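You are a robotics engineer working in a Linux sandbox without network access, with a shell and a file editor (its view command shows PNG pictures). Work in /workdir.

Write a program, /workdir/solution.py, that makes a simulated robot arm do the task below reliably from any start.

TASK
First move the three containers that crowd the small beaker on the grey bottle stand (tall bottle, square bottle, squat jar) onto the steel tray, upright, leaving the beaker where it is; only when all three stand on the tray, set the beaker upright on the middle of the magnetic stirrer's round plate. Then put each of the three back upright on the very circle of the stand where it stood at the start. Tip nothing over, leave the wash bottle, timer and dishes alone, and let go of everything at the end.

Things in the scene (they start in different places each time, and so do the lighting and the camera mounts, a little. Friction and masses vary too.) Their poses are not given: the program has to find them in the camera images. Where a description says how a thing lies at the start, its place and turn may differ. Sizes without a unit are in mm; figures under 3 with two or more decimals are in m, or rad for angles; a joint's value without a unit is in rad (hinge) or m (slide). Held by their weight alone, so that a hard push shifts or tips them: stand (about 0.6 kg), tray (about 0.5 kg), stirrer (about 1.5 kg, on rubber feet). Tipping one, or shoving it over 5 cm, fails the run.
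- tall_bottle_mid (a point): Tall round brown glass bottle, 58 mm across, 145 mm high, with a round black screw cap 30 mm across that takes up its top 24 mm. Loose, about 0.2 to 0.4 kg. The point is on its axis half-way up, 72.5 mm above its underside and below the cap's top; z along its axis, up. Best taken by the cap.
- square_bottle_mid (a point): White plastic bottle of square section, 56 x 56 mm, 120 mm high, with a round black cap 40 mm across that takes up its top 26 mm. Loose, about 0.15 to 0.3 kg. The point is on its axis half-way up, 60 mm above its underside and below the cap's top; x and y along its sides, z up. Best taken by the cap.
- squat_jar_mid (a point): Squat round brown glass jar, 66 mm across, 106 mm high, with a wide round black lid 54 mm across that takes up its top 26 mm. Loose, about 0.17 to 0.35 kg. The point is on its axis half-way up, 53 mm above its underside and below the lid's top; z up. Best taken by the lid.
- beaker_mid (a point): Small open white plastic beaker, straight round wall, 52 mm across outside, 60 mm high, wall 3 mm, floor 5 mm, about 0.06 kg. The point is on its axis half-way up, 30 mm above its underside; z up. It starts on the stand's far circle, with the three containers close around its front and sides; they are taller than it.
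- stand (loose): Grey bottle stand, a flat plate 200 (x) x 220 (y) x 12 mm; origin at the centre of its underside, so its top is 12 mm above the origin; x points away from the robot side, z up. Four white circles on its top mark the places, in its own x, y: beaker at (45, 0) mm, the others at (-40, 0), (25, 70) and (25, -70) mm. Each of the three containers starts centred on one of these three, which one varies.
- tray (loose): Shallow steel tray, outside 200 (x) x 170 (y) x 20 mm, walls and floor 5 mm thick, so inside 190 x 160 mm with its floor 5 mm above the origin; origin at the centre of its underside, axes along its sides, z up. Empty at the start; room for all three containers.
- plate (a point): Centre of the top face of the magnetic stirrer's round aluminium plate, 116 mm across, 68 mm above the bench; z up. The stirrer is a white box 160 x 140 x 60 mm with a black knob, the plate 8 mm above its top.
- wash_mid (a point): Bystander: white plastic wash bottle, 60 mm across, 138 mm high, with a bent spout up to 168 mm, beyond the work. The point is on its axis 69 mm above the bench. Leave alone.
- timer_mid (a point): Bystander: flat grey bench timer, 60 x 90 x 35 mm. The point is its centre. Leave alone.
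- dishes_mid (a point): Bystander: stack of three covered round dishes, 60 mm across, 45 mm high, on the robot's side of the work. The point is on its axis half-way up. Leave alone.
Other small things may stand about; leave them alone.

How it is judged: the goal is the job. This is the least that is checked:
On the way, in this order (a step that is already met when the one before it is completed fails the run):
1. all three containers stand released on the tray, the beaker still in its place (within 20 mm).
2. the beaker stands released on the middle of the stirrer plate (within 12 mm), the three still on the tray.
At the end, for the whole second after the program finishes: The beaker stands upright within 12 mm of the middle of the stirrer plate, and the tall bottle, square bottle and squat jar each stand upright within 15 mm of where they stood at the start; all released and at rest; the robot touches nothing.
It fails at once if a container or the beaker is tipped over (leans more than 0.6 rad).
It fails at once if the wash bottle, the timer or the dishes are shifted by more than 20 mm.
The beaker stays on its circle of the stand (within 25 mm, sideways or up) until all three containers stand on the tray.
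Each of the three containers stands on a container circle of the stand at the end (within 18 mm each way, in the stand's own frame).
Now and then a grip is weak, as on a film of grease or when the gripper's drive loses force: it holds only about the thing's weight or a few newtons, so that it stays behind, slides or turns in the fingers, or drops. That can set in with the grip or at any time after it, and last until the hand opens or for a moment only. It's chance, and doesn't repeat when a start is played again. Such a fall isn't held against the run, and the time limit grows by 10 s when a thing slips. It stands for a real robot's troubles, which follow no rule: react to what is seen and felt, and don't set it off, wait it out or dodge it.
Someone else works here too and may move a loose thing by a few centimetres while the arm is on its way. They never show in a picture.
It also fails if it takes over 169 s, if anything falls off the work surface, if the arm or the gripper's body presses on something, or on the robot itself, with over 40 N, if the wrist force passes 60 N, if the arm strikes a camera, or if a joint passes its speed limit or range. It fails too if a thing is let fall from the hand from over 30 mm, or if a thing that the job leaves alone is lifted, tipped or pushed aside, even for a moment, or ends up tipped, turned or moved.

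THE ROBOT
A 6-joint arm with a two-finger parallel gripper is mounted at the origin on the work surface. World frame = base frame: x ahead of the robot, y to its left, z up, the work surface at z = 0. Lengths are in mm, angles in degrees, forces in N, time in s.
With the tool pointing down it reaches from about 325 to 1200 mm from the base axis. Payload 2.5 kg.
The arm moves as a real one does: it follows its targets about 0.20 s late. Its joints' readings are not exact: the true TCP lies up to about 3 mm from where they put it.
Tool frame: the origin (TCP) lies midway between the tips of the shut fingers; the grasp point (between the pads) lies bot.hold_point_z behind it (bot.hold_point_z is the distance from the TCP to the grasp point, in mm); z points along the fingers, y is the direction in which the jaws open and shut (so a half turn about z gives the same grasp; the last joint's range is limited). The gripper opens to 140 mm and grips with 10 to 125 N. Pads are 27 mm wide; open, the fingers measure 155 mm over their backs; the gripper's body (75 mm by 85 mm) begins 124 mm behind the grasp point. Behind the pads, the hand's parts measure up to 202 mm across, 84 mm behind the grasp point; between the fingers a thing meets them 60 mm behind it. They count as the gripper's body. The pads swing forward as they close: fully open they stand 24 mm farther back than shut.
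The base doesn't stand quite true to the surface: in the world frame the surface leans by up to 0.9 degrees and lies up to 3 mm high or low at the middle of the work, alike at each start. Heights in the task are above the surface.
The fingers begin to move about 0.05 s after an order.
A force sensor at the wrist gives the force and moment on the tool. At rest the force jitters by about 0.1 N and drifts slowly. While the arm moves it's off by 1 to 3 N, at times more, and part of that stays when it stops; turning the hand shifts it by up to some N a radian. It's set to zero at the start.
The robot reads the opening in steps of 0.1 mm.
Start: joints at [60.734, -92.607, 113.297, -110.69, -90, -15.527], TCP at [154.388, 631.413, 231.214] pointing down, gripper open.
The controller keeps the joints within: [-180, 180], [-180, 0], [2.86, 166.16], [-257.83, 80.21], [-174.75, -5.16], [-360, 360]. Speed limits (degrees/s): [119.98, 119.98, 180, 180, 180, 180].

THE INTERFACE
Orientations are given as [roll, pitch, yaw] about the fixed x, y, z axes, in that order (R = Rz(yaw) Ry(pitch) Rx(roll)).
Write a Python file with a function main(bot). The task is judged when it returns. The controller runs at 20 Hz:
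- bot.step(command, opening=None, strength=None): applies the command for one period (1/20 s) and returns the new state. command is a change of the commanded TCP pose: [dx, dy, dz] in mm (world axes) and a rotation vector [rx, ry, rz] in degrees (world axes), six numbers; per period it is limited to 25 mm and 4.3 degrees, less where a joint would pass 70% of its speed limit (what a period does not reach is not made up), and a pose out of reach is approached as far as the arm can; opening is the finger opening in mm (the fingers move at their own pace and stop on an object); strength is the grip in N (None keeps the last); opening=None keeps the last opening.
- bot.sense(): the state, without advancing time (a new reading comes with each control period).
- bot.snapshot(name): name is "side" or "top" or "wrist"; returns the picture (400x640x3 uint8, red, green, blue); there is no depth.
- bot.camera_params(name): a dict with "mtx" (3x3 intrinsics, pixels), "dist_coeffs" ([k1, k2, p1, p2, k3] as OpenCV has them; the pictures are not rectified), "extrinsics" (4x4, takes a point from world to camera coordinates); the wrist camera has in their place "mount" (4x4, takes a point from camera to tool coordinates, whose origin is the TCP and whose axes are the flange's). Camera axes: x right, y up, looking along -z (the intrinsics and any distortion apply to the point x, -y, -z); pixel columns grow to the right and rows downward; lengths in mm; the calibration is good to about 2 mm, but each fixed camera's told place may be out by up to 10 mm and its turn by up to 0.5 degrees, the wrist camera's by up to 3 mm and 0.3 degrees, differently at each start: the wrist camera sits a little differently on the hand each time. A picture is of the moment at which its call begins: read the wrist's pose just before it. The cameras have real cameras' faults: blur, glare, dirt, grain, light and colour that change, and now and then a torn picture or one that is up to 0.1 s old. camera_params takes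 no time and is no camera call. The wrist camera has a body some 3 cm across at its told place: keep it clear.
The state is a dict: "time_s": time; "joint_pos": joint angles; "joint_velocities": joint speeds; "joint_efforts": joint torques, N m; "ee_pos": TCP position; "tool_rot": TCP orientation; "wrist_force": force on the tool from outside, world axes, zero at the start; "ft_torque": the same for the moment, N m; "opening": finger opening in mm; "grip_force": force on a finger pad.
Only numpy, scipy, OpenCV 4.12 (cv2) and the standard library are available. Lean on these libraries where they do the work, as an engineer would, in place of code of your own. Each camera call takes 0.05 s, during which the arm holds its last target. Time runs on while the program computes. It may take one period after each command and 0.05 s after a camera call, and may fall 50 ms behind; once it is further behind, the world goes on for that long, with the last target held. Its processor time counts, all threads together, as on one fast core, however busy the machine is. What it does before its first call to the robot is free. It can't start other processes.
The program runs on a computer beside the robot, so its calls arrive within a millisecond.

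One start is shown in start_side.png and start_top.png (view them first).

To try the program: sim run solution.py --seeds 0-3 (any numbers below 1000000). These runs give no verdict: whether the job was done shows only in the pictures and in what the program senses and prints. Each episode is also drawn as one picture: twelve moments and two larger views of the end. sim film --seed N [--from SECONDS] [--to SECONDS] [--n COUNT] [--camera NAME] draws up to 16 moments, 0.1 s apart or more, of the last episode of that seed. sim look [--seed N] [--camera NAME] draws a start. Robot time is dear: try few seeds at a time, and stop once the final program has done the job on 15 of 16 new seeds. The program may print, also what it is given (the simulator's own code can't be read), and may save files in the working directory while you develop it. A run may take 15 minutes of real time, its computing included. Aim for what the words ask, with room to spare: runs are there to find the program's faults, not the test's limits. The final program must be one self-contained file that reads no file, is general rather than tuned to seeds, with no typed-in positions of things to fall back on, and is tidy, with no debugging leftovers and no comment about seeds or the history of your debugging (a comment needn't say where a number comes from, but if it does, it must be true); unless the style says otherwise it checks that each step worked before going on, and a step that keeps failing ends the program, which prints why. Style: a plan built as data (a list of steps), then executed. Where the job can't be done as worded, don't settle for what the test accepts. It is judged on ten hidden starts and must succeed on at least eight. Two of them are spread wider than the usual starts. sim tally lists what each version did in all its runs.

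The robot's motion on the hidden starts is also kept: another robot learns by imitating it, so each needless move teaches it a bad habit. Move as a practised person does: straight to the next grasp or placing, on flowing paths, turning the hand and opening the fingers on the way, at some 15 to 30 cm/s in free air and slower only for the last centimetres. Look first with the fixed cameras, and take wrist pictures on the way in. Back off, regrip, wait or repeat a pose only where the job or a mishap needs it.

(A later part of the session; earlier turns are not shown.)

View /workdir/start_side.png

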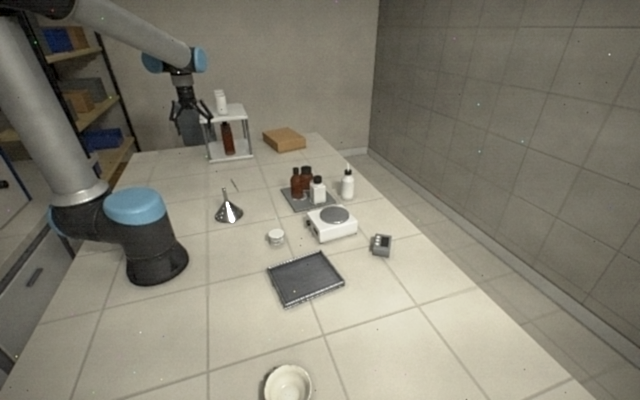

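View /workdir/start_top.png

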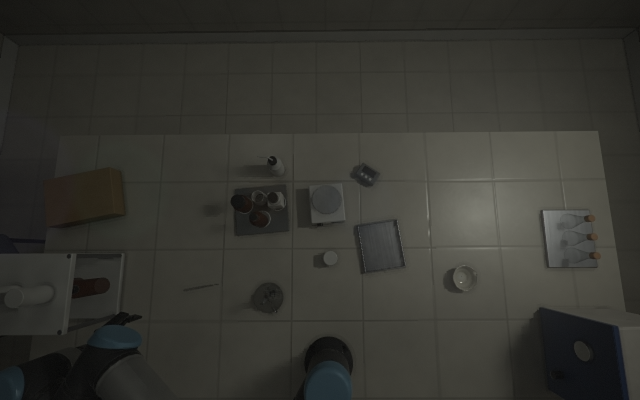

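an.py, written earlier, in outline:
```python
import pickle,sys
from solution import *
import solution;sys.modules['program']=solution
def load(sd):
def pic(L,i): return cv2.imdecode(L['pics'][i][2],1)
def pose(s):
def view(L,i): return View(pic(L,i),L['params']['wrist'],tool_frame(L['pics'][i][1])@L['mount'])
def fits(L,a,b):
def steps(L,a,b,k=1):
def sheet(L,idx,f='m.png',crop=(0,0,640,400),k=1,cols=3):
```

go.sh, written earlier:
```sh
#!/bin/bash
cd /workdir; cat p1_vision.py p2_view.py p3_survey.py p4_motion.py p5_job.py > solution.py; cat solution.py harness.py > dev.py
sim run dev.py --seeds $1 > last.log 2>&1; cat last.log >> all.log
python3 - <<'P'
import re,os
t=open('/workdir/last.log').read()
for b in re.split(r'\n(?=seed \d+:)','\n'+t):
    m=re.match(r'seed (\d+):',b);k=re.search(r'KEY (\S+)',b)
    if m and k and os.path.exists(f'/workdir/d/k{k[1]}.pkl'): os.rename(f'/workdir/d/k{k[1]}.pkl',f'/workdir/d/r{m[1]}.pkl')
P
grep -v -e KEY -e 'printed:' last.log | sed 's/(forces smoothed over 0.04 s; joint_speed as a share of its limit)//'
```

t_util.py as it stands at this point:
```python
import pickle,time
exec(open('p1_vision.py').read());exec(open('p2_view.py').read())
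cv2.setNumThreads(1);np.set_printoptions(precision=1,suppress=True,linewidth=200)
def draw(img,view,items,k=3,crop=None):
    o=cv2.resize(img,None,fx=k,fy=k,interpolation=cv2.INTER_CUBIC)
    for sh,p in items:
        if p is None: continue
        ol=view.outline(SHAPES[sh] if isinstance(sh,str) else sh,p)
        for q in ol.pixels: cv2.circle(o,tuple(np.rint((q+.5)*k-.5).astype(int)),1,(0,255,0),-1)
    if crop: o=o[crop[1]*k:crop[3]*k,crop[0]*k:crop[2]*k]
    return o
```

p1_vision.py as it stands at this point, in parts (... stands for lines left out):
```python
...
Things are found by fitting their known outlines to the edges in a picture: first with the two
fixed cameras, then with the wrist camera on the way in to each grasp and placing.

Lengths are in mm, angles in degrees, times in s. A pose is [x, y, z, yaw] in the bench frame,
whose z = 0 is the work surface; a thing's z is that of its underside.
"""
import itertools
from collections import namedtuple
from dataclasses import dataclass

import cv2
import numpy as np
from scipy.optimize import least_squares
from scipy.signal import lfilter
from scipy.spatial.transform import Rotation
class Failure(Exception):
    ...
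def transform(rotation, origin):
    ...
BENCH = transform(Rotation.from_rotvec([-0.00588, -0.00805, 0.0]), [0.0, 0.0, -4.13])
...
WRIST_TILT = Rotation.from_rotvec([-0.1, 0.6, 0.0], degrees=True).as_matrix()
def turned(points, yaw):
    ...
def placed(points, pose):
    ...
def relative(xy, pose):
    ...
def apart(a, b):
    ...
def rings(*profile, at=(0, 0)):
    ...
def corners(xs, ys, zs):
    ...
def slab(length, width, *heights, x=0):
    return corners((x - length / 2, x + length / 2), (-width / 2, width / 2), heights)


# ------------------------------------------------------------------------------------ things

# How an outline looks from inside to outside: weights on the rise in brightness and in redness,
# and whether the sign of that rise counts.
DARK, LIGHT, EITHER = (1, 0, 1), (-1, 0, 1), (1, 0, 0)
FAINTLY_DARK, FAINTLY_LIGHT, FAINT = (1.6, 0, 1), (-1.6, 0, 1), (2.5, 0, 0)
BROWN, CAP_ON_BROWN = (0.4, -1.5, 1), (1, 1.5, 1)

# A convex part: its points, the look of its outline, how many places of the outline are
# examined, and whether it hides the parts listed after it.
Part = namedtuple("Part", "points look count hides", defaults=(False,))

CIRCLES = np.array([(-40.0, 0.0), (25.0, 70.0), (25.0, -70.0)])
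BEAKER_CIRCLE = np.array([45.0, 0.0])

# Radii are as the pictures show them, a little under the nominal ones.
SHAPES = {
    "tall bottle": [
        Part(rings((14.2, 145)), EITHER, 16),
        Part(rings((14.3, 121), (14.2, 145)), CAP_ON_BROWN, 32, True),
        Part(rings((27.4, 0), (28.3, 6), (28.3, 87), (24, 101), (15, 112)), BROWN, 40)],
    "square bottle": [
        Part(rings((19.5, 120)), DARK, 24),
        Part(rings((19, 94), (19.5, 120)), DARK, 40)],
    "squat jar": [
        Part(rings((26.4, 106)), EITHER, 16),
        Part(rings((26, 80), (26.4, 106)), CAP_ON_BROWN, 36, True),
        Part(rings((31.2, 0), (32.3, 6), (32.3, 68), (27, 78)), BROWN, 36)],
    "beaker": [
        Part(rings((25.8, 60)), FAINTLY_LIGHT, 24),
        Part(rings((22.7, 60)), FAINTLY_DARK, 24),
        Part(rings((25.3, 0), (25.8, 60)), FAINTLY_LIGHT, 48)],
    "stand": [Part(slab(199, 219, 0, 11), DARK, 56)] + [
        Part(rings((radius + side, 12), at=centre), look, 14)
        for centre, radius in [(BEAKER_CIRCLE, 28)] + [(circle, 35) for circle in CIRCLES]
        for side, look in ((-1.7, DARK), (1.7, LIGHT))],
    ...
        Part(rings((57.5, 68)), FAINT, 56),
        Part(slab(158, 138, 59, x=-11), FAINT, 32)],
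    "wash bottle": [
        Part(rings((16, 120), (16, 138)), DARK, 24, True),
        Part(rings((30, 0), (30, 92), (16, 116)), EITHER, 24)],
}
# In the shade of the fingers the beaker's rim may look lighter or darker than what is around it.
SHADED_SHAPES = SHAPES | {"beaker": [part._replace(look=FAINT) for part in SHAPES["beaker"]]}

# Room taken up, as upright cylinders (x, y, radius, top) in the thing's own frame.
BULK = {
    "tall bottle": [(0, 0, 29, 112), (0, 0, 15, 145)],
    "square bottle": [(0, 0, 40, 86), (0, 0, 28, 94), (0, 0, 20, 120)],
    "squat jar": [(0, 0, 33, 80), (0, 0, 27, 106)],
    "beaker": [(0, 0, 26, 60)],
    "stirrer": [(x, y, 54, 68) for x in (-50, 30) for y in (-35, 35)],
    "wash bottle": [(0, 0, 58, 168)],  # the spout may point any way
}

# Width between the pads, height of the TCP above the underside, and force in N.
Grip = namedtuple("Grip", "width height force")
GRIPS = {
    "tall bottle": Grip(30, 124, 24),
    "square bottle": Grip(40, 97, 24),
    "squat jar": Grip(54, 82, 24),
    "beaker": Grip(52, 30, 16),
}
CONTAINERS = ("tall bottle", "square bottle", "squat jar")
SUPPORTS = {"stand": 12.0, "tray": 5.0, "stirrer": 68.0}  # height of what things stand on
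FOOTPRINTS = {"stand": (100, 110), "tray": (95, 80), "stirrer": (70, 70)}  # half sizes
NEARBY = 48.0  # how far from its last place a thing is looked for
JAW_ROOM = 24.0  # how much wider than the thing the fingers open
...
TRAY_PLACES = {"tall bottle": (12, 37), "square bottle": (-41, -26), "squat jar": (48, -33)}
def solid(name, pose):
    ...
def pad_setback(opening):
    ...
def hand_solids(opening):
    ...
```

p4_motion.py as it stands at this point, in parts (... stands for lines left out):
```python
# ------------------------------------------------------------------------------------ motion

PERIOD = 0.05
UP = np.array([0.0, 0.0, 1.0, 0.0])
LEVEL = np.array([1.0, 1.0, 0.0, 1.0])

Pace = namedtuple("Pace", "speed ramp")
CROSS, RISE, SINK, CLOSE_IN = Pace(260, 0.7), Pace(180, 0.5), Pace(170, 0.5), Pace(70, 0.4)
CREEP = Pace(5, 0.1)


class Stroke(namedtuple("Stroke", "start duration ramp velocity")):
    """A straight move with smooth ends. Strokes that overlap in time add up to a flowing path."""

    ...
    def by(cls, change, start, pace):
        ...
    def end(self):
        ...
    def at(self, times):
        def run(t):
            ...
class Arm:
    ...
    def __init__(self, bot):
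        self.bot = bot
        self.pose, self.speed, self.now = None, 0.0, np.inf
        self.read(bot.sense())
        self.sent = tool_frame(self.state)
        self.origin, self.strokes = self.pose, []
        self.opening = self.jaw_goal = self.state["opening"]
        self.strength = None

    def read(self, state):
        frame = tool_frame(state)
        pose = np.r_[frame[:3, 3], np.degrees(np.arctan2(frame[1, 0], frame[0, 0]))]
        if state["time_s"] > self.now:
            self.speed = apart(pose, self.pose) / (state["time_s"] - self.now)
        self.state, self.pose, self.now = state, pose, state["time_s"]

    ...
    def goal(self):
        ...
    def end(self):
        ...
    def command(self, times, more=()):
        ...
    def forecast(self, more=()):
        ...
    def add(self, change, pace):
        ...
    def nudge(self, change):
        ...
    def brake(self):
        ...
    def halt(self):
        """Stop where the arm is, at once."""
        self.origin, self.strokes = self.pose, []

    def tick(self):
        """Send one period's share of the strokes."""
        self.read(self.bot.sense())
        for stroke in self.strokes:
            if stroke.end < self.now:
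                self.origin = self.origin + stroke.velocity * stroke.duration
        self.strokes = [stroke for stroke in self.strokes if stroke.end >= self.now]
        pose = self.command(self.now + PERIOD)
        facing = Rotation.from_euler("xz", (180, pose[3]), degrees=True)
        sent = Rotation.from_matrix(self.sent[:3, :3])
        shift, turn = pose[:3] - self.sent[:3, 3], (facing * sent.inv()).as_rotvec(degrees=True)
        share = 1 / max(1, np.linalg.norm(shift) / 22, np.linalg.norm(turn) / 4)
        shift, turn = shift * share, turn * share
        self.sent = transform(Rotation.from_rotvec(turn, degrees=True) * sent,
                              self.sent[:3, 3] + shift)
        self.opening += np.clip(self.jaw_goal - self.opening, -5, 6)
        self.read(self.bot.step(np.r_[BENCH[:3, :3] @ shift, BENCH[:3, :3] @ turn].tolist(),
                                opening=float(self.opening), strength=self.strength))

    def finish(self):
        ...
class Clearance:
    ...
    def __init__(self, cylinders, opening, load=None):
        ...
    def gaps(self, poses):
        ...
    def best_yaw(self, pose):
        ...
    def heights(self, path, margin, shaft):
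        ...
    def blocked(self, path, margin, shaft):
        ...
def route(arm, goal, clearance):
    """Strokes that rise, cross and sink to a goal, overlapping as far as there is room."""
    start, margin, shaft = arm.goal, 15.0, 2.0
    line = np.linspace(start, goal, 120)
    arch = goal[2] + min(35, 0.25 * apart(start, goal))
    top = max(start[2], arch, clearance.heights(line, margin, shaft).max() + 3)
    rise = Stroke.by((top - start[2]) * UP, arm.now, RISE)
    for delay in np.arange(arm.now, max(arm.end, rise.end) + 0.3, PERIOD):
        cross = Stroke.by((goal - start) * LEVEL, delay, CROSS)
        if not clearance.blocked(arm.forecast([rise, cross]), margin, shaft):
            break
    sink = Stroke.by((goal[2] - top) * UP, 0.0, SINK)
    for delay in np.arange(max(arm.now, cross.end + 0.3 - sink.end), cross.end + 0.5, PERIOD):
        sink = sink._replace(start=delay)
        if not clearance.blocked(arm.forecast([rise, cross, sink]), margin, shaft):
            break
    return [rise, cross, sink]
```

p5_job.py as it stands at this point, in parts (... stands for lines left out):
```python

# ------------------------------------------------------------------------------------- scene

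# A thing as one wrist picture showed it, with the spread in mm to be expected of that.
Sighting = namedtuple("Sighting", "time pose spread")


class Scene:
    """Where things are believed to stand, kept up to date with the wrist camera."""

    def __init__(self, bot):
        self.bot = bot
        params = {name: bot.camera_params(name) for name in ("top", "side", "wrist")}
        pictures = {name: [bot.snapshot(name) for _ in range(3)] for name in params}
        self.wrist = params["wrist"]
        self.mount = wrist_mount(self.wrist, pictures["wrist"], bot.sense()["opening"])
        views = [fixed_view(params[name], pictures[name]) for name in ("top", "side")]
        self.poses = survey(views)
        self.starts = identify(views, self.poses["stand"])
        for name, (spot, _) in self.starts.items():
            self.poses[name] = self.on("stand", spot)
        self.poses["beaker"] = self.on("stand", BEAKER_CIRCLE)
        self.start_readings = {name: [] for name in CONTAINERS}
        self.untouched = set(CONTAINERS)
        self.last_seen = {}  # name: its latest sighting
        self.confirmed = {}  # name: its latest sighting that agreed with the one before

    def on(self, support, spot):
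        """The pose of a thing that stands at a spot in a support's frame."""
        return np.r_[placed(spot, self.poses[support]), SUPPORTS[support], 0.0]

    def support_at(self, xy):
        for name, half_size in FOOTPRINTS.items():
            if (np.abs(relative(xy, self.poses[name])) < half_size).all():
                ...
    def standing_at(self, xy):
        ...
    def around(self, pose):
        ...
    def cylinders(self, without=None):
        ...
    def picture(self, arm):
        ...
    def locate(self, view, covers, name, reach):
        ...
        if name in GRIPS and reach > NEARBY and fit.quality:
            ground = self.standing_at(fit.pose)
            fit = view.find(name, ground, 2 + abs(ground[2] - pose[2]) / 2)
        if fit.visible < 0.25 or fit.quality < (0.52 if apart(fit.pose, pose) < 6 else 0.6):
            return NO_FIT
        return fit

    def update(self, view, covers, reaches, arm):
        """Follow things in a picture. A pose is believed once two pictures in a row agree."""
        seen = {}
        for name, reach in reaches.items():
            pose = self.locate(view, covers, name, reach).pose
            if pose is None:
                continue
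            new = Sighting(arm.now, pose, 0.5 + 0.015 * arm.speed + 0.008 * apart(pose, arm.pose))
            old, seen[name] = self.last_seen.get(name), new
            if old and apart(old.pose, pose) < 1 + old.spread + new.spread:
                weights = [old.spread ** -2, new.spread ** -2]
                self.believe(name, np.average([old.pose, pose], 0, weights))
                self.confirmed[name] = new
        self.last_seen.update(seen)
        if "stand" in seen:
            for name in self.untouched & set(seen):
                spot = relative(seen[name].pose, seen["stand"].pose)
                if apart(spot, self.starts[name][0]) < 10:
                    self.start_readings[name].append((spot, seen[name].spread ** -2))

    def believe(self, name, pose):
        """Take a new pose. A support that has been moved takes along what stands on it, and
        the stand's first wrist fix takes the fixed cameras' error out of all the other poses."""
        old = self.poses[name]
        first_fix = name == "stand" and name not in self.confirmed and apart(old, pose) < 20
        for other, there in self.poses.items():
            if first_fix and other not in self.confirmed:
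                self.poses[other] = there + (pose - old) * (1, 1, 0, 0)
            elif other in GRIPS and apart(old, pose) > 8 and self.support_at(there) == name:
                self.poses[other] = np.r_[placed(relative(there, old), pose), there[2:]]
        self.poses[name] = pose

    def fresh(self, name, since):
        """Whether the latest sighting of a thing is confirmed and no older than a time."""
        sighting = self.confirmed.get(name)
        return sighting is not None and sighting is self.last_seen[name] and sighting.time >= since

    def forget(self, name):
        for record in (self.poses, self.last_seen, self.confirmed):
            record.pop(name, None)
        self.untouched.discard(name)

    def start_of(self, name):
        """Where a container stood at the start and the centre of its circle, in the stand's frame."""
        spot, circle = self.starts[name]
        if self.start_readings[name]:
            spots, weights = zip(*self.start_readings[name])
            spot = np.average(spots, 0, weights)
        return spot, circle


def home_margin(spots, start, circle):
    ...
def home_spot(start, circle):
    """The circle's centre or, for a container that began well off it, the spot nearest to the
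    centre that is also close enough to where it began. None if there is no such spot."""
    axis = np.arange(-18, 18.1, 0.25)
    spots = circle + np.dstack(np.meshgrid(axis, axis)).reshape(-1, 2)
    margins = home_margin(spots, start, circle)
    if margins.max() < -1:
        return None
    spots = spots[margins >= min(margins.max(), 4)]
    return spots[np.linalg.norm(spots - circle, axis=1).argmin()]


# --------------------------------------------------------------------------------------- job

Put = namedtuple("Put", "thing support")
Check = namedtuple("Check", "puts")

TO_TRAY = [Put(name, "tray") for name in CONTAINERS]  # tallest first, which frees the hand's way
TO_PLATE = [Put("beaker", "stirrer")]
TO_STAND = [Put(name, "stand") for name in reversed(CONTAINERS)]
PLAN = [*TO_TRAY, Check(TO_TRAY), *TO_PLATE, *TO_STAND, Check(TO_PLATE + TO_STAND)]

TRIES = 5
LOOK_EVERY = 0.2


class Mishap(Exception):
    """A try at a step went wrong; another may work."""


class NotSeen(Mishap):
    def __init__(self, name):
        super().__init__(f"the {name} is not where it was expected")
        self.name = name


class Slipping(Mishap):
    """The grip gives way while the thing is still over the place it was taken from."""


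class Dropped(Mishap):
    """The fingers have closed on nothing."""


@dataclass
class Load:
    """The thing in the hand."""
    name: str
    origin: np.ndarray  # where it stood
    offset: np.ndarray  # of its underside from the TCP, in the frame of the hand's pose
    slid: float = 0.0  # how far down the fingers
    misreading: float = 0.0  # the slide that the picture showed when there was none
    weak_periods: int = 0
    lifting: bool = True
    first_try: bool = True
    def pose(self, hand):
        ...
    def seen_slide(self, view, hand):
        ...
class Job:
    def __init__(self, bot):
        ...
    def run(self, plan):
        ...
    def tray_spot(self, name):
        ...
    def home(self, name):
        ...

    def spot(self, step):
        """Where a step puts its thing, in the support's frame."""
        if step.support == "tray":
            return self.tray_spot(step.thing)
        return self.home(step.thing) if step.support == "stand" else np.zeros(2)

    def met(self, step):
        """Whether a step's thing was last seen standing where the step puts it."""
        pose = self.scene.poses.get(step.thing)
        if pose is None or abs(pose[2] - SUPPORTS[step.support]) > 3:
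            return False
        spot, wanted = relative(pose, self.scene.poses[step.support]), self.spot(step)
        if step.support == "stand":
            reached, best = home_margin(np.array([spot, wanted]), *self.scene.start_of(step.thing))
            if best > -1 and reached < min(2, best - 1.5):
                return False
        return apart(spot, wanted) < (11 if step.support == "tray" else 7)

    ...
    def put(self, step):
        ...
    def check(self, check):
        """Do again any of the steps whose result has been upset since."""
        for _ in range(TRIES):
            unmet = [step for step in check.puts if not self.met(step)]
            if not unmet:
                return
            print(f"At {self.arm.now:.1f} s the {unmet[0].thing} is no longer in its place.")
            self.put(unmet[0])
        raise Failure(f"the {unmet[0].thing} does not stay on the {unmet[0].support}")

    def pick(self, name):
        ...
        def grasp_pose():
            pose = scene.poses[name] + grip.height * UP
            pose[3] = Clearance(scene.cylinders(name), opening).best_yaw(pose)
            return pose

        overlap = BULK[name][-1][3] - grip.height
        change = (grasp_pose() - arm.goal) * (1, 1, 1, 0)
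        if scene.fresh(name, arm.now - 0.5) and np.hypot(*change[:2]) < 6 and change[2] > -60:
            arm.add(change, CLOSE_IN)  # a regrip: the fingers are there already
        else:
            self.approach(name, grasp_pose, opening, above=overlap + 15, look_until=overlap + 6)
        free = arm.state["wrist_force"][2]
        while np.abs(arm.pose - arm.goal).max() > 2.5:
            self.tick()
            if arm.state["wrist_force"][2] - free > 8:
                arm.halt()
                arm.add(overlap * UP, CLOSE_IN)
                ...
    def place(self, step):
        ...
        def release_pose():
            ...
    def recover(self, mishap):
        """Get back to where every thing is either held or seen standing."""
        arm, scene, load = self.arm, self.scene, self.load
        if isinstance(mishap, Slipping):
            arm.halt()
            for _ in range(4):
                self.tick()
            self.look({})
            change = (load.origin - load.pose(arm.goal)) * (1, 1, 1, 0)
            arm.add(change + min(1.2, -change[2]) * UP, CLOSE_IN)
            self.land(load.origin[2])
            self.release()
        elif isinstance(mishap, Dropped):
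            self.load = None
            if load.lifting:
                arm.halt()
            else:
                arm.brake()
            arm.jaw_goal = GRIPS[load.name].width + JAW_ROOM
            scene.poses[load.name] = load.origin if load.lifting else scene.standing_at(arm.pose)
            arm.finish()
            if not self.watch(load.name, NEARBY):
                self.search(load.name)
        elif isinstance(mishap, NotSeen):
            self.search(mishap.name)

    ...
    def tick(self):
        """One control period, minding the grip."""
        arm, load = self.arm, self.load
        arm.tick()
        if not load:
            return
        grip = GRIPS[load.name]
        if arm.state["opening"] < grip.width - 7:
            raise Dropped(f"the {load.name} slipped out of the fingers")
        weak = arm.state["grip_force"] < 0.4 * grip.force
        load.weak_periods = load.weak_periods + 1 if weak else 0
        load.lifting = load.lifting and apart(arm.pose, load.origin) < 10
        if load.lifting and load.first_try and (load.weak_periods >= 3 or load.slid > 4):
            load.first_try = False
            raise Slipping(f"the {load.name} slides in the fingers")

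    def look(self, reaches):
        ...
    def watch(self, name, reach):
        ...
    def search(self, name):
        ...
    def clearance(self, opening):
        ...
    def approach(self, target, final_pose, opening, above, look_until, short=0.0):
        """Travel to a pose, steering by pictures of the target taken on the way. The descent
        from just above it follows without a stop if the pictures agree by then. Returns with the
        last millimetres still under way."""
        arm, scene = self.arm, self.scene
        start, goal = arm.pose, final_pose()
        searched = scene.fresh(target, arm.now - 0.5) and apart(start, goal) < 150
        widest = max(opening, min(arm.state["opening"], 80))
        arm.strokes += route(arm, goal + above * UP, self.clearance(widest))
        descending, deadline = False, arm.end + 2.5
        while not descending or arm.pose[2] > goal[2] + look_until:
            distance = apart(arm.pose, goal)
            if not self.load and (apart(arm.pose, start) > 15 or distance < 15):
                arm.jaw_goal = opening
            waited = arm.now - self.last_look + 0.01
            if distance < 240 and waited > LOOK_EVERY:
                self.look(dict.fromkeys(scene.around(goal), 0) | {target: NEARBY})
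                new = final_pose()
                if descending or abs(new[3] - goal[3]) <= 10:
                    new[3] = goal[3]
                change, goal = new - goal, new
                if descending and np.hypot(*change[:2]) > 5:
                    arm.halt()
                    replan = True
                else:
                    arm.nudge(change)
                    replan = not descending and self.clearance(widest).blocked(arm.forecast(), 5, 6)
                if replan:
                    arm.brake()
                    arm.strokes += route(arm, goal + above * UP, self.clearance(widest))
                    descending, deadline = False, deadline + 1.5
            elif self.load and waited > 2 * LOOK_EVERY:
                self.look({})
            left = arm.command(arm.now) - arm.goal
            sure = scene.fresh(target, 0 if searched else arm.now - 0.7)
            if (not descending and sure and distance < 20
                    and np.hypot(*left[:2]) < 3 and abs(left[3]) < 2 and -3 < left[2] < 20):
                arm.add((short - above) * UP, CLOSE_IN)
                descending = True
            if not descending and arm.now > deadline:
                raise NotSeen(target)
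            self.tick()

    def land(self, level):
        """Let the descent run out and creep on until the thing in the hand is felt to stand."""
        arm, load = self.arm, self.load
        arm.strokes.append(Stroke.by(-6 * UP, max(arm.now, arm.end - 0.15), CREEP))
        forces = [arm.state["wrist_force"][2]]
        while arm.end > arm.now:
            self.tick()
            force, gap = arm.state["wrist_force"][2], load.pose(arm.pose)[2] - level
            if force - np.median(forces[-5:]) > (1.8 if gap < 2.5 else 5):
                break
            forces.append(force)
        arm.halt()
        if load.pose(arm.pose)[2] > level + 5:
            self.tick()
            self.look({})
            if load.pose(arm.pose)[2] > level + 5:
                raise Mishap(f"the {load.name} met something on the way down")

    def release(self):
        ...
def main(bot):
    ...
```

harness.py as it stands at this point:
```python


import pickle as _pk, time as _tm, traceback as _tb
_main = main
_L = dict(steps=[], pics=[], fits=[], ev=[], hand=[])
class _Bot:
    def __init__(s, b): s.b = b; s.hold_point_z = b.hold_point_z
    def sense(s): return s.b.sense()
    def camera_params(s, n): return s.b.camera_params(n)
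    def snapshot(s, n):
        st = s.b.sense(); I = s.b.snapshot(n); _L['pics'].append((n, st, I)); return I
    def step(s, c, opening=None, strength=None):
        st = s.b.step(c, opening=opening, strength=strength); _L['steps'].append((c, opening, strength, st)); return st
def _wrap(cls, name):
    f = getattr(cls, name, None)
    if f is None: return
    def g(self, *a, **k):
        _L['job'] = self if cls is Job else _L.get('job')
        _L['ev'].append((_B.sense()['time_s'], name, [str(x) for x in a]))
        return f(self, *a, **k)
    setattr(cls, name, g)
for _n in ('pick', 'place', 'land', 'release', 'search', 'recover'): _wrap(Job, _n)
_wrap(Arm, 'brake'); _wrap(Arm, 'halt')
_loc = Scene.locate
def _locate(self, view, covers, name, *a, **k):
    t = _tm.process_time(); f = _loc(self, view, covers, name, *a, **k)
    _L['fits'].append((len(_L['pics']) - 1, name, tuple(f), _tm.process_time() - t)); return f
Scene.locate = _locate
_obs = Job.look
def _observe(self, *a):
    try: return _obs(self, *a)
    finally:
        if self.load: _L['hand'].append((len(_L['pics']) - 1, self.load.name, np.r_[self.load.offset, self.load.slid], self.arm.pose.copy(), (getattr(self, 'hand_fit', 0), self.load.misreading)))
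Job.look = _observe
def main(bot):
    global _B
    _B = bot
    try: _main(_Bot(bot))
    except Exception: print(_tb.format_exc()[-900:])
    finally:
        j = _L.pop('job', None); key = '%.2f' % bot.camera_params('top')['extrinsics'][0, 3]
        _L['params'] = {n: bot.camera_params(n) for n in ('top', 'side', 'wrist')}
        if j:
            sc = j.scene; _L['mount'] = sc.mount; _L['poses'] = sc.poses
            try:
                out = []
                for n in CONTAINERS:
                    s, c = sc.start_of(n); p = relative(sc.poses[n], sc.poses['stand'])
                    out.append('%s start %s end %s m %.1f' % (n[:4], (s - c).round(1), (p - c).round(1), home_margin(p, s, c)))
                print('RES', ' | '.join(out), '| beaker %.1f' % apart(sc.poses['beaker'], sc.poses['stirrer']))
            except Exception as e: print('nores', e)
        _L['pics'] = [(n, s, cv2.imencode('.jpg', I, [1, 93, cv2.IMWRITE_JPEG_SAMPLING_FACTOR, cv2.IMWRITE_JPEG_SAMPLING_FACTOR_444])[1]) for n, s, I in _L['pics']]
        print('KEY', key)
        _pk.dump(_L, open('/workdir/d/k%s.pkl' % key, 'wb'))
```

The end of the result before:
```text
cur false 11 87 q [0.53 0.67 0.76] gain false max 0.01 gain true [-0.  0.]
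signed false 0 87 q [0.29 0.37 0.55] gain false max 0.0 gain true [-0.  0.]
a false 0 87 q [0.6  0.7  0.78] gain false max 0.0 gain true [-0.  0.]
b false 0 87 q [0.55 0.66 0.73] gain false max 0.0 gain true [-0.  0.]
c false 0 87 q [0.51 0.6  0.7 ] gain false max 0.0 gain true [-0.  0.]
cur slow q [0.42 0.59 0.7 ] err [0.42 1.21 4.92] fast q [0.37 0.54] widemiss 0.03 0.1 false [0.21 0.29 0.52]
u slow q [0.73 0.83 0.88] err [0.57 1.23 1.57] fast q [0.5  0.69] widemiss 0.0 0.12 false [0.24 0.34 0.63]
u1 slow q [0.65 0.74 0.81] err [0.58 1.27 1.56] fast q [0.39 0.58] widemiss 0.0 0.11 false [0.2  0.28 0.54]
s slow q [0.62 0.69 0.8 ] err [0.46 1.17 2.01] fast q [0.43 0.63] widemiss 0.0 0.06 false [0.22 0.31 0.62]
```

```bash
cd /workdir; python3 - <<'E'
def sub(f,*pairs):
    s=open(f).read()
    for a,b in pairs:
        assert a in s,(f,a);s=s.replace(a,b)
    open(f,'w').write(s)
sub('p1_vision.py',
('''[Part(slab(199, 219, 0, 11), DARK, 56)]''','''[Part(slab(199, 219, 0, 11), (1.3, 0, 0), 48)]'''),
("((-1.7, DARK), (1.7, LIGHT))","((-1.7, FAINTLY_DARK), (1.7, FAINTLY_LIGHT))"),
('''{"beaker": [part._replace(look=FAINT) for part in SHAPES["beaker"]]}''','''{"beaker": [part._replace(look=FAINT, count=count)
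                                     for part, count in zip(SHAPES["beaker"], (32, 32, 24))]}'''),
("FAINTLY_DARK, FAINTLY_LIGHT, FAINT = (1.6, 0, 1), (-1.6, 0, 1), (2.5, 0, 0)","FAINTLY_DARK, FAINTLY_LIGHT, FAINT = (1.6, 0, 1), (-1.6, 0, 1), (2.5, 0, 0)\nBESIDE_SHADOW = (1.3, 0, 0)"),
("slab(199, 219, 0, 11), (1.3, 0, 0)","slab(199, 219, 0, 11), BESIDE_SHADOW"))
sub('p4_motion.py',
("Pace(260, 0.7), Pace(180, 0.5)","Pace(245, 0.65), Pace(170, 0.5)"),
("np.linalg.norm(shift) / 22","np.linalg.norm(shift) / 24.8"),
("self.pose, self.speed, self.now = None, 0.0, np.inf","self.pose, self.velocity, self.now = None, np.zeros(4), np.inf"),
("self.speed = apart(pose, self.pose) / (state","self.velocity = (pose - self.pose) / (state"),
("arm.goal, 15.0, 2.0","arm.goal, 14.0, 3.0"),(".max() + 3)",".max() + 10)"))
s=open('p5_job.py').read()
a=s.index("\n\nclass Scene:")
s=s[:a]+'''

class Track:
    """The sightings of one thing. Single pictures may be torn or late, so a pose is believed only
    once two in a row agree on it."""

    def __init__(self):
        self.agreed, self.odd, self.in_doubt = [], None, False

    def estimate(self, now):
        spreads = np.array([seen.spread + 0.1 * (now - seen.time) for seen in self.agreed])
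        pose = np.average([seen.pose for seen in self.agreed], 0, spreads ** -3)
        return Sighting(now, pose, spreads.min())

    def add(self, new):
        """Whether the sighting is accepted."""
        def agrees(other):
            return other is not None and apart(other.pose, new.pose) < 1 + other.spread + new.spread

        known = self.estimate(new.time) if self.agreed else None
        moved = known is None or apart(known.pose, new.pose) > 1 + 3 * new.spread
        if agrees(known):
            self.agreed.append(new)
        elif moved and agrees(self.odd):
            self.agreed = [self.odd, new]
        else:
            self.odd, self.in_doubt = new, known is None or apart(known.pose, new.pose) > 12
            return False
        self.odd, self.in_doubt = None, False
        return True
'''+s[a:]
a=s.index("        self.last_seen = {}");b=s.index("\n    def on(self")
s=s[:a]+"        self.tracks = defaultdict(Track)\n"+s[b:]
a=s.index("    def update(");b=s.index("    def start_of(")
s=s[:a]+'''    def update(self, view, covers, reaches, arm):
        """Follow things in a picture."""
        seen = {}
        for name, reach in reaches.items():
            pose = self.locate(view, covers, name, reach).pose
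            if pose is None:
                continue
            aside = apart(pose, arm.pose)
            smear = np.hypot(*arm.velocity[:2]) + abs(arm.velocity[2]) * (0.2 + aside / 250)
            seen[name] = Sighting(arm.now, pose, 0.5 + 0.015 * smear + 0.006 * aside)
            first = not any(track.agreed for track in self.tracks.values())
            if self.tracks[name].add(seen[name]):
                self.believe(name, self.tracks[name].estimate(arm.now).pose, first)
        if "stand" in seen:
            for name in self.untouched & set(seen):
                spot = relative(seen[name].pose, seen["stand"].pose)
                if apart(spot, self.starts[name][0]) < 10:
                    self.start_readings[name].append((spot, seen[name].spread ** -3))

    def believe(self, name, pose, first):
        """Take a new pose. The very first one takes the fixed cameras' error out of all the
        others too, and a support that has been moved takes along what stands on it."""
        old = self.poses[name]
        for other, there in self.poses.items():
            if first and apart(old, pose) < 20:
                self.poses[other] = there + (pose - old) * (1, 1, 0, 0)
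            elif other in GRIPS and apart(old, pose) > 12 and self.support_at(there) == name:
                self.poses[other] = np.r_[placed(relative(there, old), pose), there[2:]]
                self.tracks.pop(other, None)
        self.poses[name] = pose

    def fresh(self, name, since):
        """Whether a thing's pose has been confirmed since a time, and not put in doubt again."""
        track = self.tracks[name]
        return bool(track.agreed) and track.agreed[-1].time >= since and not track.in_doubt

    def forget(self, name):
        del self.poses[name]
        self.tracks.pop(name, None)
        self.untouched.discard(name)

'''+s[b:]
open('p5_job.py','w').write(s)
sub('p1_vision.py',("import namedtuple","import defaultdict, namedtuple"))
sub('p5_job.py',
("    if margins.max() < -1:","    if margins.max() < 0:"),("min(margins.max(), 4)]","min(margins.max(), 3.5)]"),
("def met(self, step):","def met(self, step, slack=0.0):"),
("if best > -1 and reached < min(2, best - 1.5):","if best >= 0 and reached < min(1.5, best - 1.5) - slack:"),
('< (11 if step.support == "tray" else 7)','< (11 if step.support == "tray" else 7) + slack'),
("for step in check.puts if not self.met(step)]","for step in check.puts if not self.met(step, slack=1.5)]"),
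("waited > 2 * LOOK_EVERY","waited > (2 if self.load.lifting else 3) * LOOK_EVERY"))
sub('harness.py',
("        st = s.b.step(c, opening=opening","        opening, strength = _fault(s.b, opening, strength)\n        st = s.b.step(c, opening=opening"),
("class _Bot:",'''import os as _os
_F = eval(open('/workdir/faults.txt').read()) if _os.path.exists('/workdir/faults.txt') else {}
_done = {}
def _fault(b, opening, strength):
    # {n-th place(): (seconds after it starts, seconds it lasts)}: the fingers go slack
    pl = [e for e in _L['ev'] if e[1] == 'place']; j = _L.get('job'); t = b.sense()['time_s']
    n = len(pl)
    if n in _F and j.load and 0 <= t - pl[-1][0] - _F[n][0] < _F[n][1]:
        if n not in _done: _done[n] = (t, b.sense()['opening'] + 1.6); print('INJECT', n, j.load.name, round(t, 2), j.arm.pose.round(0))
        if t - _done[n][0] < .25: return _done[n][1], strength
    return opening, strength
class _Bot:'''))
E
echo "{1:(0.0,0.3), 3:(0.1,0.3), 6:(0.0,0.3), 9:(0.3,0.06)}" > faults.txt; ./go.sh 40,41
```

```text
seed 40: ran (66.22 s, 0.97 s of it while the program computed)
  peaks : {'wrist_N': 50.68, 'joint_speed': 0.33}
    INJECT 1 tall bottle 7.31 [ 550. -313.  136.   -0.]
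    At 7.5 s the tall bottle slides in the fingers.
    INJECT 3 square bottle 16.11 [ 469. -363.  109.   -0.]
    At 16.3 s the square bottle slides in the fingers.
    INJECT 6 beaker 32.71 [ 551. -386.   42.    0.]
    At 32.9 s the beaker slides in the fingers.
    INJECT 9 square bottle 50.81 [ 554. -126.  109.  -10.]
    At 51.0 s the square bottle slipped out of the fingers.
    Done: the beaker is on the stirrer and the three containers are back on the stand.
    RES tall start [0.5 0.5] end [ 0.2 -0.5] m 13.9 | squa start [0.2 0.9] end [ 0.2 -0.5] m 13.7 | squa start [0.5 0.6] end [-1.   0.6] m 13.5 | beaker 0.3
seed 41: stopped at 15.97 s: the force at the wrist passed 60 N (15.97 s, 0.95 s of it while the program computed)
  peaks : {'wrist_N': 60.02, 'joint_speed': 0.23}; upsets: ['tray was moved 15 mm at 9.3 s']
    INJECT 1 tall bottle 5.2 [497. 351. 136.   0.]
    At 5.4 s the tall bottle slides in the fingers.
    INJECT 3 square bottle 15.4 [524. 215. 109.   0.]
    At 15.6 s the square bottle slides in the fingers.
seed 40 drawn, picture: /workdir/pics/film_67_40.png
seed 41 drawn, picture: /workdir/pics/film_67_41.png
2 run
```

```bash
cd /workdir; python3 - <<'E'
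from an import *
L=load(40);steps(L,7.25,9.0);print();steps(L,16.05,17.4);print();steps(L,50.7,52.6);print([(round(t,1),n) for t,n,a in L['ev']])
print([(round(L['pics'][h[0]][1]['time_s'],2),h[2][3].round(1)) for h in L['hand'] if h[2][3]>0])
E
```

```text
7.26 [0. 0. 0.] [ 549.6 -313.   136.2   -0. ] [ 0.3 -0.8  2. ] [0.04, 0.02, 0.02] op 19.0/28.4 g 23.7
7.36 [-0.   0.   0.5] [ 549.6 -313.   136.2   -0. ] [ 0.2 -0.7  2.5] [0.06, 0.07, 0.03] op 30.0/28.4 g 23.8
7.41 [-0.   0.   1.3] [ 549.5 -312.9  136.1   -0. ] [ 0.3 -0.7 -0.2] [-0.01, 0.02, 0.02] op 30.0/30.0 g 0.3
7.46 [-0.   0.   2.3] [ 549.4 -312.8  136.3   -0. ] [ 0.  -1.1 -0.1] [-0.04, 0.05, 0.02] op 30.0/30.0 g 0.1
7.51 [-0.   0.   3.6] [ 549.4 -312.8  137.    -0. ] [ 0.4 -0.7 -0.8] [-0.05, 0.05, 0.0] op 30.0/30.0 g 0.1
7.56 [-0.   0.  -6.8] [ 549.4 -312.8  138.2   -0. ] [ 0.6 -0.3 -0.3] [-0.04, 0.06, -0.0] op 30.0/30.0 g 0.1
7.61 [0. 0. 0.] [ 549.5 -313.   139.2   -0. ] [ 0.1 -0.1  0.6] [0.12, 0.04, 0.01] op 15.0/30.0 g 0.1
7.66 [0. 0. 0.] [ 549.7 -313.1  139.2    0. ] [-1.2  1.3 10.9] [0.6, 0.48, 0.01] op 15.0/28.3 g 24.0
7.71 [0. 0. 0.] [ 550.  -313.3  139.1    0. ] [-1.3  2.1 16.1] [0.79, 0.71, 0.02] op 15.0/28.3 g 24.4
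7.81 [-0. -0.  0.] [ 550.3 -313.7  139.     0. ] [-2.9  3.2 22.9] [1.26, 1.01, 0.01] op 15.0/28.3 g 24.9
7.86 [ 0.9 -0.8  2.1] [ 550.4 -313.8  139.     0. ] [-2.8  3.8 24.3] [1.44, 1.13, 0.01] op 21.0/28.3 g 25.1
7.91 [0. 0. 0.] [ 550.5 -313.9  139.1    0. ] [-2.2  2.3 18.6] [0.97, 0.83, 0.01] op 27.0/28.3 g 24.6
7.96 [0. 0. 0.] [ 550.5 -313.8  139.2    0. ] [-1.4  1.9 12.8] [0.75, 0.66, 0.01] op 33.0/28.3 g 24.2
8.01 [0. 0. 0.] [ 550.2 -313.6  138.8    0. ] [ 0.1  0.4 -0.1] [0.04, 0.06, -0.0] op 39.0/32.7 g 0.0
8.06 [0. 0. 0.] [ 550.1 -313.5  138.7    0. ] [0.  0.2 0. ] [0.02, 0.05, 0.0] op 45.0/38.6 g 0.0
8.16 [0. 0. 0.] [ 550.2 -313.6  138.9    0. ] [-0.1 -0.1  0.3] [0.02, 0.03, -0.0] op 51.0/45.0 g 0.0
8.26 [ 0.  -0.  -0.3] [ 550.3 -313.7  139.     0. ] [ 0.2 -0.1  0.4] [0.03, 0.04, 0.01] op 54.0/50.9 g 0.0
8.31 [ 0.  -0.  -0.4] [ 550.3 -313.7  139.     0. ] [0.3 0.1 0.4] [0.02, 0.04, -0.0] op 54.0/53.8 g 0.0
8.36 [ 0.1 -0.  -0.5] [ 550.3 -313.7  138.9    0. ] [0.2 0.2 0.4] [0.02, 0.05, -0.01] op 54.0/53.9 g 0.0
8.41 [ 0.1 -0.  -0.6] [ 550.4 -313.7  138.7    0. ] [-0.   0.1  0.1] [0.01, 0.05, -0.01] op 54.0/53.9 g 0.0
8.46 [ 0.1 -0.  -0.5] [ 550.4 -313.7  138.4    0. ] [-0.1  0.3  0. ] [0.02, 0.03, -0.01] op 54.0/53.9 g 0.0
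8.51 [ 0.  -0.  -0.4] [ 550.4 -313.7  138.     0. ] [ 0.  -0.2 -0.4] [0.02, 0.03, 0.0] op 49.0/53.9 g 0.0
8.56 [ 0.  -0.  -0.2] [ 550.5 -313.7  137.5    0. ] [-0.2  0.1  0. ] [0.03, 0.03, 0.0] op 44.0/49.3 g 0.0
8.61 [ 0. -0. -0.] [ 550.5 -313.7  137.1    0. ] [-0.3  0.2  0. ] [0.02, 0.02, 0.0] op 39.0/44.3 g 0.0
8.66 [0. 0. 0.] [ 550.5 -313.7  136.7    0. ] [-0.3 -0.2 -0.1] [0.03, 0.03, 0.0] op 34.0/39.3 g 0.0
8.71 [0. 0. 0.] [ 550.6 -313.7  136.4    0. ] [-0.  -0.2 -0.4] [0.03, 0.02, 0.01] op 29.0/34.3 g 0.0
8.76 [0. 0. 0.] [ 550.6 -313.8  136.3    0. ] [-0.6  0.2  3.6] [0.13, 0.27, 0.01] op 24.0/29.4 g 7.3
8.81 [0. 0. 0.] [ 550.8 -313.9  136.4    0. ] [-0.2 -0.3  3.3] [0.06, 0.1, 0.01] op 19.0/28.4 g 23.7
8.91 [-0.   0.   0.5] [ 550.8 -314.   136.4    0. ] [-0.9  0.3  5. ] [0.3, 0.34, 0.01] op 15.0/28.4 g 23.9
8.96 [-0.   0.   1.3] [ 550.8 -314.   136.5    0. ] [-0.7  0.   2.8] [0.13, 0.23, 0.0] op 15.0/28.4 g 23.8

16.06 [-0.   0.   0.5] [ 468.8 -363.2  109.3    0. ] [-1.   0.1  3.9] [0.36, 0.23, 0.04] op 25.0/38.5 g 23.7
16.11 [-0.   0.   1.3] [ 468.8 -363.2  109.3   -0. ] [-0.1 -0.5  1.6] [0.2, 0.06, 0.01] op 25.0/38.5 g 23.6
16.16 [-0.   0.   2.3] [ 468.7 -363.   109.4   -0. ] [-0.2 -0.8 -2.2] [0.01, 0.01, 0.01] op 40.1/38.5 g 23.7
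16.21 [-0.   0.   3.6] [ 468.6 -362.9  109.9   -0. ] [-0.8 -1.7 -0.4] [-0.16, 0.16, 0.01] op 40.1/40.1 g 0.1
16.26 [-0.   0.   4.9] [ 468.6 -362.9  111.2   -0. ] [-0.1 -0.6 -0.6] [0.04, 0.03, 0.01] op 40.1/40.1 g 0.0
16.31 [-0.   0.1  6.2] [ 468.6 -362.9  113.4   -0. ] [-0.4 -0.3 -0.3] [0.03, 0.02, 0.01] op 40.1/40.1 g 0.0
16.36 [ -0.   -0.  -14.4] [ 468.6 -362.9  116.4   -0. ] [-0.1 -0.1  0.5] [0.08, 0.09, 0.01] op 40.1/40.1 g 0.0
16.41 [0. 0. 0.] [ 468.9 -363.2  118.5    0. ] [ 0.4 -0.2  2. ] [0.11, 0.04, 0.01] op 25.0/40.1 g 0.2
16.46 [0. 0. 0.] [ 469.2 -363.6  118.4    0. ] [-4.   7.3 28.4] [2.71, 1.33, 0.02] op 25.0/38.3 g 23.9
16.51 [0. 0. 0.] [ 469.6 -364.1  118.1    0. ] [-6.3  9.4 42.9] [3.42, 2.17, 0.05] op 25.0/38.3 g 25.0
16.61 [-0. -0.  0.] [ 470.1 -364.7  117.4    0. ] [-6.6 12.5 51.9] [4.49, 2.23, 0.03] op 25.0/38.3 g 26.1
16.66 [ 1.5 -1.8  4.1] [ 470.2 -364.8  117.2    0. ] [-5.9 12.6 51.7] [4.5, 2.11, 0.06] op 31.0/38.3 g 26.2
16.71 [0. 0. 0.] [ 470.4 -364.9  117.4    0. ] [-5.1 11.1 40.5] [4.02, 1.82, 0.06] op 37.0/38.3 g 25.4
16.76 [0. 0. 0.] [ 470.4 -365.   117.5    0. ] [-2.9  6.3 25.4] [2.22, 1.04, 0.03] op 43.0/38.3 g 24.3
16.81 [0. 0. 0.] [ 470.  -364.6  117.     0. ] [ 0.3  0.2 -1. ] [0.07, 0.07, -0.0] op 49.0/42.7 g 0.0
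16.86 [0. 0. 0.] [ 469.8 -364.3  116.8    0. ] [ 0.   0.1 -0.2] [0.04, 0.05, -0.0] op 55.0/48.6 g 0.0
16.96 [0. 0. 0.] [ 470.  -364.6  117.1    0. ] [ 0.4  0.1 -0.2] [0.02, 0.03, 0.0] op 61.0/54.9 g 0.0
17.06 [-0.   0.  -0.3] [ 470.1 -364.6  117.3    0. ] [ 0.6 -0.1 -0.2] [0.03, 0.04, 0.01] op 64.0/60.9 g 0.0
17.11 [-0.   0.  -0.8] [ 470.1 -364.7  117.3    0. ] [ 0.5 -0.1  0.1] [0.02, 0.04, -0.01] op 64.0/63.9 g 0.0
17.16 [-0.1  0.  -1.2] [ 470.1 -364.7  117.2    0. ] [ 0.6  0.1 -0.1] [0.02, 0.05, 0.0] op 64.0/64.0 g 0.0
17.21 [-0.1  0.  -1.5] [ 470.1 -364.7  116.8    0. ] [ 0.2 -0.3  0.1] [0.03, 0.04, 0.0] op 64.0/64.0 g 0.0
17.26 [-0.1  0.  -1.6] [ 470.  -364.8  116.1    0. ] [ 0.2 -0.4 -0.1] [0.03, 0.03, 0.0] op 64.0/64.0 g 0.0
17.31 [-0.1  0.  -1.4] [ 470.  -364.7  115.2    0. ] [ 0.1 -0.4  0. ] [0.04, 0.03, 0.0] op 64.0/64.0 g 0.0
17.36 [-0.1  0.  -1. ] [ 469.9 -364.7  114.1    0. ] [-0.  -0.2  0.7] [0.02, 0.05, 0.0] op 64.0/64.0 g 0.0

50.71 [-0.   0.   4.9] [ 553.9 -126.3  104.1  -10. ] [-0.8 -0.3 -2.6] [0.03, 0.04, 0.01] op 25.0/38.5 g 23.7
50.76 [-0.   0.   6.2] [ 553.9 -126.3  106.2  -10. ] [-0.6 -0.1 -2.7] [0.04, 0.02, 0.01] op 25.0/38.5 g 23.7
50.81 [-0.1 -0.   7.2] [ 553.9 -126.3  109.3  -10. ] [-0.6 -0.1 -3.1] [0.03, 0.02, 0.01] op 25.0/38.5 g 23.7
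50.86 [-0.2 -0.3  8. ] [ 553.9 -126.3  113.6  -10. ] [ 0.6  0.1 -3.3] [0.03, 0.03, 0.01] op 40.1/38.5 g 23.7
50.96 [-1.2 -2.9 15.6] [ 554.2 -126.7  124.3  -10. ] [ 0.4 -0.7  1.1] [0.05, -0.0, 0.02] op 25.0/40.1 g 0.0
51.01 [-1.2 -3.   6.5] [ 553.9 -127.1  130.1  -10. ] [ 0.  -0.4 -1. ] [0.11, 0.02, 0.01] op 25.0/30.2 g 0.0
51.06 [  2.1   4.9 -24.2] [ 553.6 -128.2  137.1   -9.9] [-0.6 -1.1  1.3] [0.04, 0.1, 0.01] op 31.0/25.2 g 0.0
51.11 [ 0.3  0.8 -3.8] [ 554.  -129.4  141.5   -9.9] [ 0.1 -1.3  4.6] [-0.09, -0.02, 0.02] op 37.0/30.6 g 0.0
51.16 [0. 0. 0.] [ 554.3 -129.3  140.7   -9.9] [ 0.1 -1.2  1. ] [0.0, 0.01, 0.01] op 43.0/36.6 g 0.0
51.21 [0. 0. 0.] [ 554.  -128.7  137.7   -9.9] [-0.4 -0.6 -1.3] [0.05, 0.03, 0.01] op 49.0/42.6 g 0.0
51.26 [0. 0. 0.] [ 553.8 -128.1  135.1   -9.9] [ 0.   0.  -0.8] [0.04, 0.04, -0.0] op 55.0/48.6 g 0.0
51.36 [0. 0. 0.] [ 553.8 -127.4  132.   -10. ] [-0.3 -0.5 -0.4] [0.04, 0.03, 0.03] op 61.0/54.9 g 0.0
51.46 [-0.1  0.1  0.5] [ 553.8 -127.2  130.8  -10. ] [ 0.2 -0.5  0.4] [0.03, 0.04, 0.01] op 64.0/60.9 g 0.0
51.51 [-0.1  0.2  1.2] [ 553.9 -127.1  130.6  -10. ] [ 0.1 -0.6  0. ] [0.03, 0.03, 0.01] op 64.0/63.9 g 0.0
51.56 [-0.2  0.5  2. ] [ 553.8 -127.   130.7  -10. ] [ 0.  -0.3  0.1] [0.03, 0.05, 0.02] op 64.0/64.0 g 0.0
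51.66 [-0.8  1.7  5.4] [ 553.7 -126.7  132.   -10.3] [ 0.1 -1.1 -0.5] [0.03, 0.01, 0.02] op 64.0/64.0 g 0.0
51.71 [-0.6  1.1  2.9] [ 553.5 -126.3  133.2  -10.7] [ 0.1 -1.  -1. ] [0.01, 0.02, 0.02] op 64.0/64.0 g 0.0
51.76 [-0.6  1.2  2.6] [ 553.2 -125.7  135.2  -11.2] [-0.1 -0.6 -0.5] [0.02, 0.0, 0.02] op 64.0/64.0 g 0.0
51.86 [-1.2  2.5  3.5] [ 552.5 -124.2  140.   -12.7] [ 0.  -0.6  0.5] [0.03, 0.03, 0.01] op 64.0/64.0 g 0.0
51.91 [-0.5  1.1  0.6] [ 552.1 -123.2  142.   -13.6] [-0.4 -1.2 -0.3] [0.02, 0.01, 0.02] op 64.0/64.0 g 0.0
51.96 [-0.5  0.9  0.1] [ 551.5 -122.1  144.1  -14.6] [ 0.2 -0.5  0.4] [0.03, 0.02, 0.01] op 64.0/64.0 g 0.0
52.06 [-0.6  1.2 -0.9] [ 550.5 -120.   146.9  -16.6] [-0.  -0.1  0.6] [0.04, 0.03, -0.0] op 64.0/64.0 g 0.0
52.11 [-0.1  0.2 -1.6] [ 550.1 -119.1  147.7  -17.5] [ 0.  -0.   0.4] [0.03, 0.03, 0.01] op 64.0/64.0 g 0.0
52.16 [-0.   0.1 -2.6] [ 549.8 -118.3  147.8  -18.2] [0.3 0.1 0.3] [0.04, 0.05, -0.0] op 64.0/64.0 g 0.0
52.26 [ 0.   0.  -7.5] [ 549.2 -117.2  146.3  -19.2] [ 0.  -0.9 -0. ] [0.08, 0.05, 0.04] op 64.0/64.0 g 0.0
52.31 [-0.   0.1 -4.5] [ 549.1 -116.9  144.7  -19.5] [ 0.2 -0.6  0.7] [0.05, 0.03, 0.02] op 64.0/64.0 g 0.0
52.36 [-0.   0.  -4.6] [ 549.1 -116.7  141.9  -19.7] [-0.  -0.5  0.6] [0.04, 0.04, 0.02] op 64.0/64.0 g 0.0
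52.46 [ 0.1 -0.1 -8.2] [ 548.8 -116.3  134.8  -19.9] [-0.4 -0.5 -0.1] [0.04, 0.06, 0.01] op 64.0/64.0 g 0.0
52.51 [ 0.  -0.  -3.6] [ 548.8 -116.3  131.2  -19.9] [ 0.2 -0.8  0.6] [0.04, 0.02, 0.01] op 64.0/64.0 g 0.0
52.56 [ 0.  -0.  -3.4] [ 548.8 -116.3  127.1  -20. ] [ 0.1 -0.4  0.4] [0.04, 0.04, 0.02] op 64.0/64.0 g 0.0
[(1.1, 'pick'), (7.3, 'place'), (7.5, 'recover'), (7.5, 'halt'), (7.8, 'land'), (7.8, 'halt'), (7.8, 'release'), (8.2, 'pick'), (8.9, 'place'), (11.4, 'land'), (12.0, 'halt'), (12.0, 'release'), (12.4, 'pick'), (16.0, 'place'), (16.3, 'recover'), (16.3, 'halt'), (16.6, 'land'), (16.6, 'halt'), (16.6, 'release'), (17.0, 'pick'), (17.9, 'place'), (20.4, 'land'), (21.0, 'halt'), (21.0, 'release'), (21.4, 'pick'), (25.0, 'place'), (28.2, 'land'), (28.8, 'halt'), (28.8, 'release'), (29.2, 'pick'), (32.7, 'place'), (32.9, 'recover'), (32.9, 'halt'), (33.2, 'land'), (33.2, 'halt'), (33.2, 'release'), (33.6, 'pick'), (34.2, 'place'), (38.1, 'land'), (38.6, 'halt'), (38.6, 'release'), (39.0, 'pick'), (43.4, 'place'), (46.1, 'land'), (46.5, 'halt'), (46.5, 'release'), (46.9, 'pick'), (50.5, 'place'), (51.0, 'recover'), (51.0, 'halt'), (51.4, 'pick'), (53.4, 'place'), (55.9, 'land'), (56.3, 'halt'), (56.3, 'release'), (56.7, 'pick'), (60.3, 'place'), (62.8, 'land'), (63.2, 'halt'), (63.2, 'release')]
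[(7.71, np.float64(2.7)), (16.51, np.float64(7.7)), (33.11, np.float64(2.8))]
```

```bash
cd /workdir; cat > ed.py <<'E'
def sub(f,*pairs):
    s=open(f).read()
    for a,b in pairs:
        assert a in s,(f,a);s=s.replace(a,b)
    open(f,'w').write(s)
E
python3 - <<'E'
from ed import sub
sub('p1_vision.py',("124, 24)","124, 15)"),("97, 24)","97, 15)"),("82, 24)","82, 15)"),("30, 16)","30, 12)"),
("# Width between the pads, height of the TCP above the underside, and force in N.","# Width between the pads, height of the TCP above the underside, and force in N. The force is\n# modest, so that a thing that lands early slides in the fingers instead of jamming."))
sub('p4_motion.py',('''        """Stop where the arm is, at once."""
        self.origin, self.strokes = self.pose, []
''','''        """Stop where the arm is, at once: for when it has met something."""
        self.origin, self.strokes = self.pose, []

    def stop(self):
        """Stop as soon as the arm can without having to come back."""
        self.origin, self.strokes = (self.pose + self.command(self.now)) / 2, []
'''))
sub('p5_job.py',('''            arm.halt()
            for _ in range(4):
                self.tick()
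''','''            arm.stop()
            for _ in range(6):
                self.tick()
'''),('''            if load.lifting:
                arm.halt()''','''            if load.lifting:
                arm.stop()'''),
('''                    arm.halt()
                    replan = True''','''                    arm.stop()
                    replan = True'''),
("< 0.4 * grip.force","< 0.5 * grip.force"),("    first_try: bool = True","    alarmed: bool = False"),("load.first_try and","not load.alarmed and"),("load.first_try = False","load.alarmed = True"),
("if force - np.median(forces[-5:]) > (1.8 if gap < 2.5 else 5):","if force - np.median(forces[-12:]) > (2 if gap < 2.5 else 4.5):"))
E
echo "{1:(0.0,0.3), 3:(0.1,0.3), 6:(0.25,0.3), 9:(2.0,0.3)}" > faults.txt; ./go.sh 40,41,42
```

```text
seed 40: stopped at 57.78 s: the force at the wrist passed 60 N (57.78 s, 1.03 s of it while the program computed)
  peaks : {'wrist_N': 63.38, 'joint_speed': 0.33}
    INJECT 1 tall bottle 7.63 [ 550. -313.  136.   -0.]
    At 7.8 s the tall bottle slides in the fingers.
    INJECT 3 square bottle 17.08 [ 469. -363.  109.   -0.]
    At 17.3 s the square bottle slides in the fingers.
    INJECT 6 beaker 34.58 [ 550. -386.   44.   -0.]
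    At 34.8 s the beaker slides in the fingers.
    At 34.9 s the beaker slipped out of the fingers.
    INJECT 9 square bottle 57.33 [ 469. -360.  160.   -0.]
    At 57.7 s the square bottle slipped out of the fingers.
seed 41: ran (60.75 s, 1.8 s of it while the program computed)
  peaks : {'wrist_N': 11.01, 'joint_speed': 0.28}; upsets: ['tray was moved 15 mm at 10.6 s']
    INJECT 1 tall bottle 5.83 [497. 351. 136.   0.]
    At 6.0 s the tall bottle slides in the fingers.
    INJECT 3 square bottle 16.88 [524. 215. 109.   0.]
    At 17.1 s the square bottle slides in the fingers.
    INJECT 6 beaker 35.33 [531. 287.  44.  -0.]
    At 35.6 s the beaker slides in the fingers.
    At 35.7 s the beaker slipped out of the fingers.
    INJECT 9 square bottle 55.52 [555. 162. 172.   2.]
    At 55.9 s the square bottle slipped out of the fingers.
    Stopped: the square bottle is not to be seen standing upright near where it was.
    RES tall start [0.6 0.8] end [  54.9 -520.1] m -508.8 | squa start [0.3 0.8] end [ 2.3 -4.9] m 9.0 | squa start [1.  0.4] end [0.2 0.1] m 14.2 | beaker 0.2
seed 42: ran (62.33 s, 1.53 s of it while the program computed)
  peaks : {'wrist_N': 8.11, 'joint_speed': 0.34}
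    INJECT 1 tall bottle 7.09 [659. -18. 136.   0.]
    At 7.3 s the tall bottle slides in the fingers.
    INJECT 3 square bottle 18.19 [ 676. -156.  109.    0.]
    At 18.4 s the square bottle slides in the fingers.
    INJECT 6 beaker 35.39 [686. -85.  44.   0.]
    At 35.6 s the beaker slides in the fingers.
    At 35.7 s the beaker slipped out of the fingers.
    INJECT 9 square bottle 54.34 [ 673. -157.  199.    0.]
    At 54.7 s the square bottle slipped out of the fingers.
    At 58.4 s the square bottle is not where it was expected.
    Stopped: the square bottle is not to be seen standing upright near where it was.
    RES tall start [0.6 0.6] end [-306.8 -201.6] m -352.9 | squa start [0.7 0.6] end [25.3  1.6] m -9.6 | squa start [-1.4  2.3] end [0.1 0.9] m 13.0 | beaker 0.4
seed 40 drawn, picture: /workdir/pics/film_70_40.png
seed 41 drawn, picture: /workdir/pics/film_70_41.png
seed 42 drawn, picture: /workdir/pics/film_70_42.png
3 run
```

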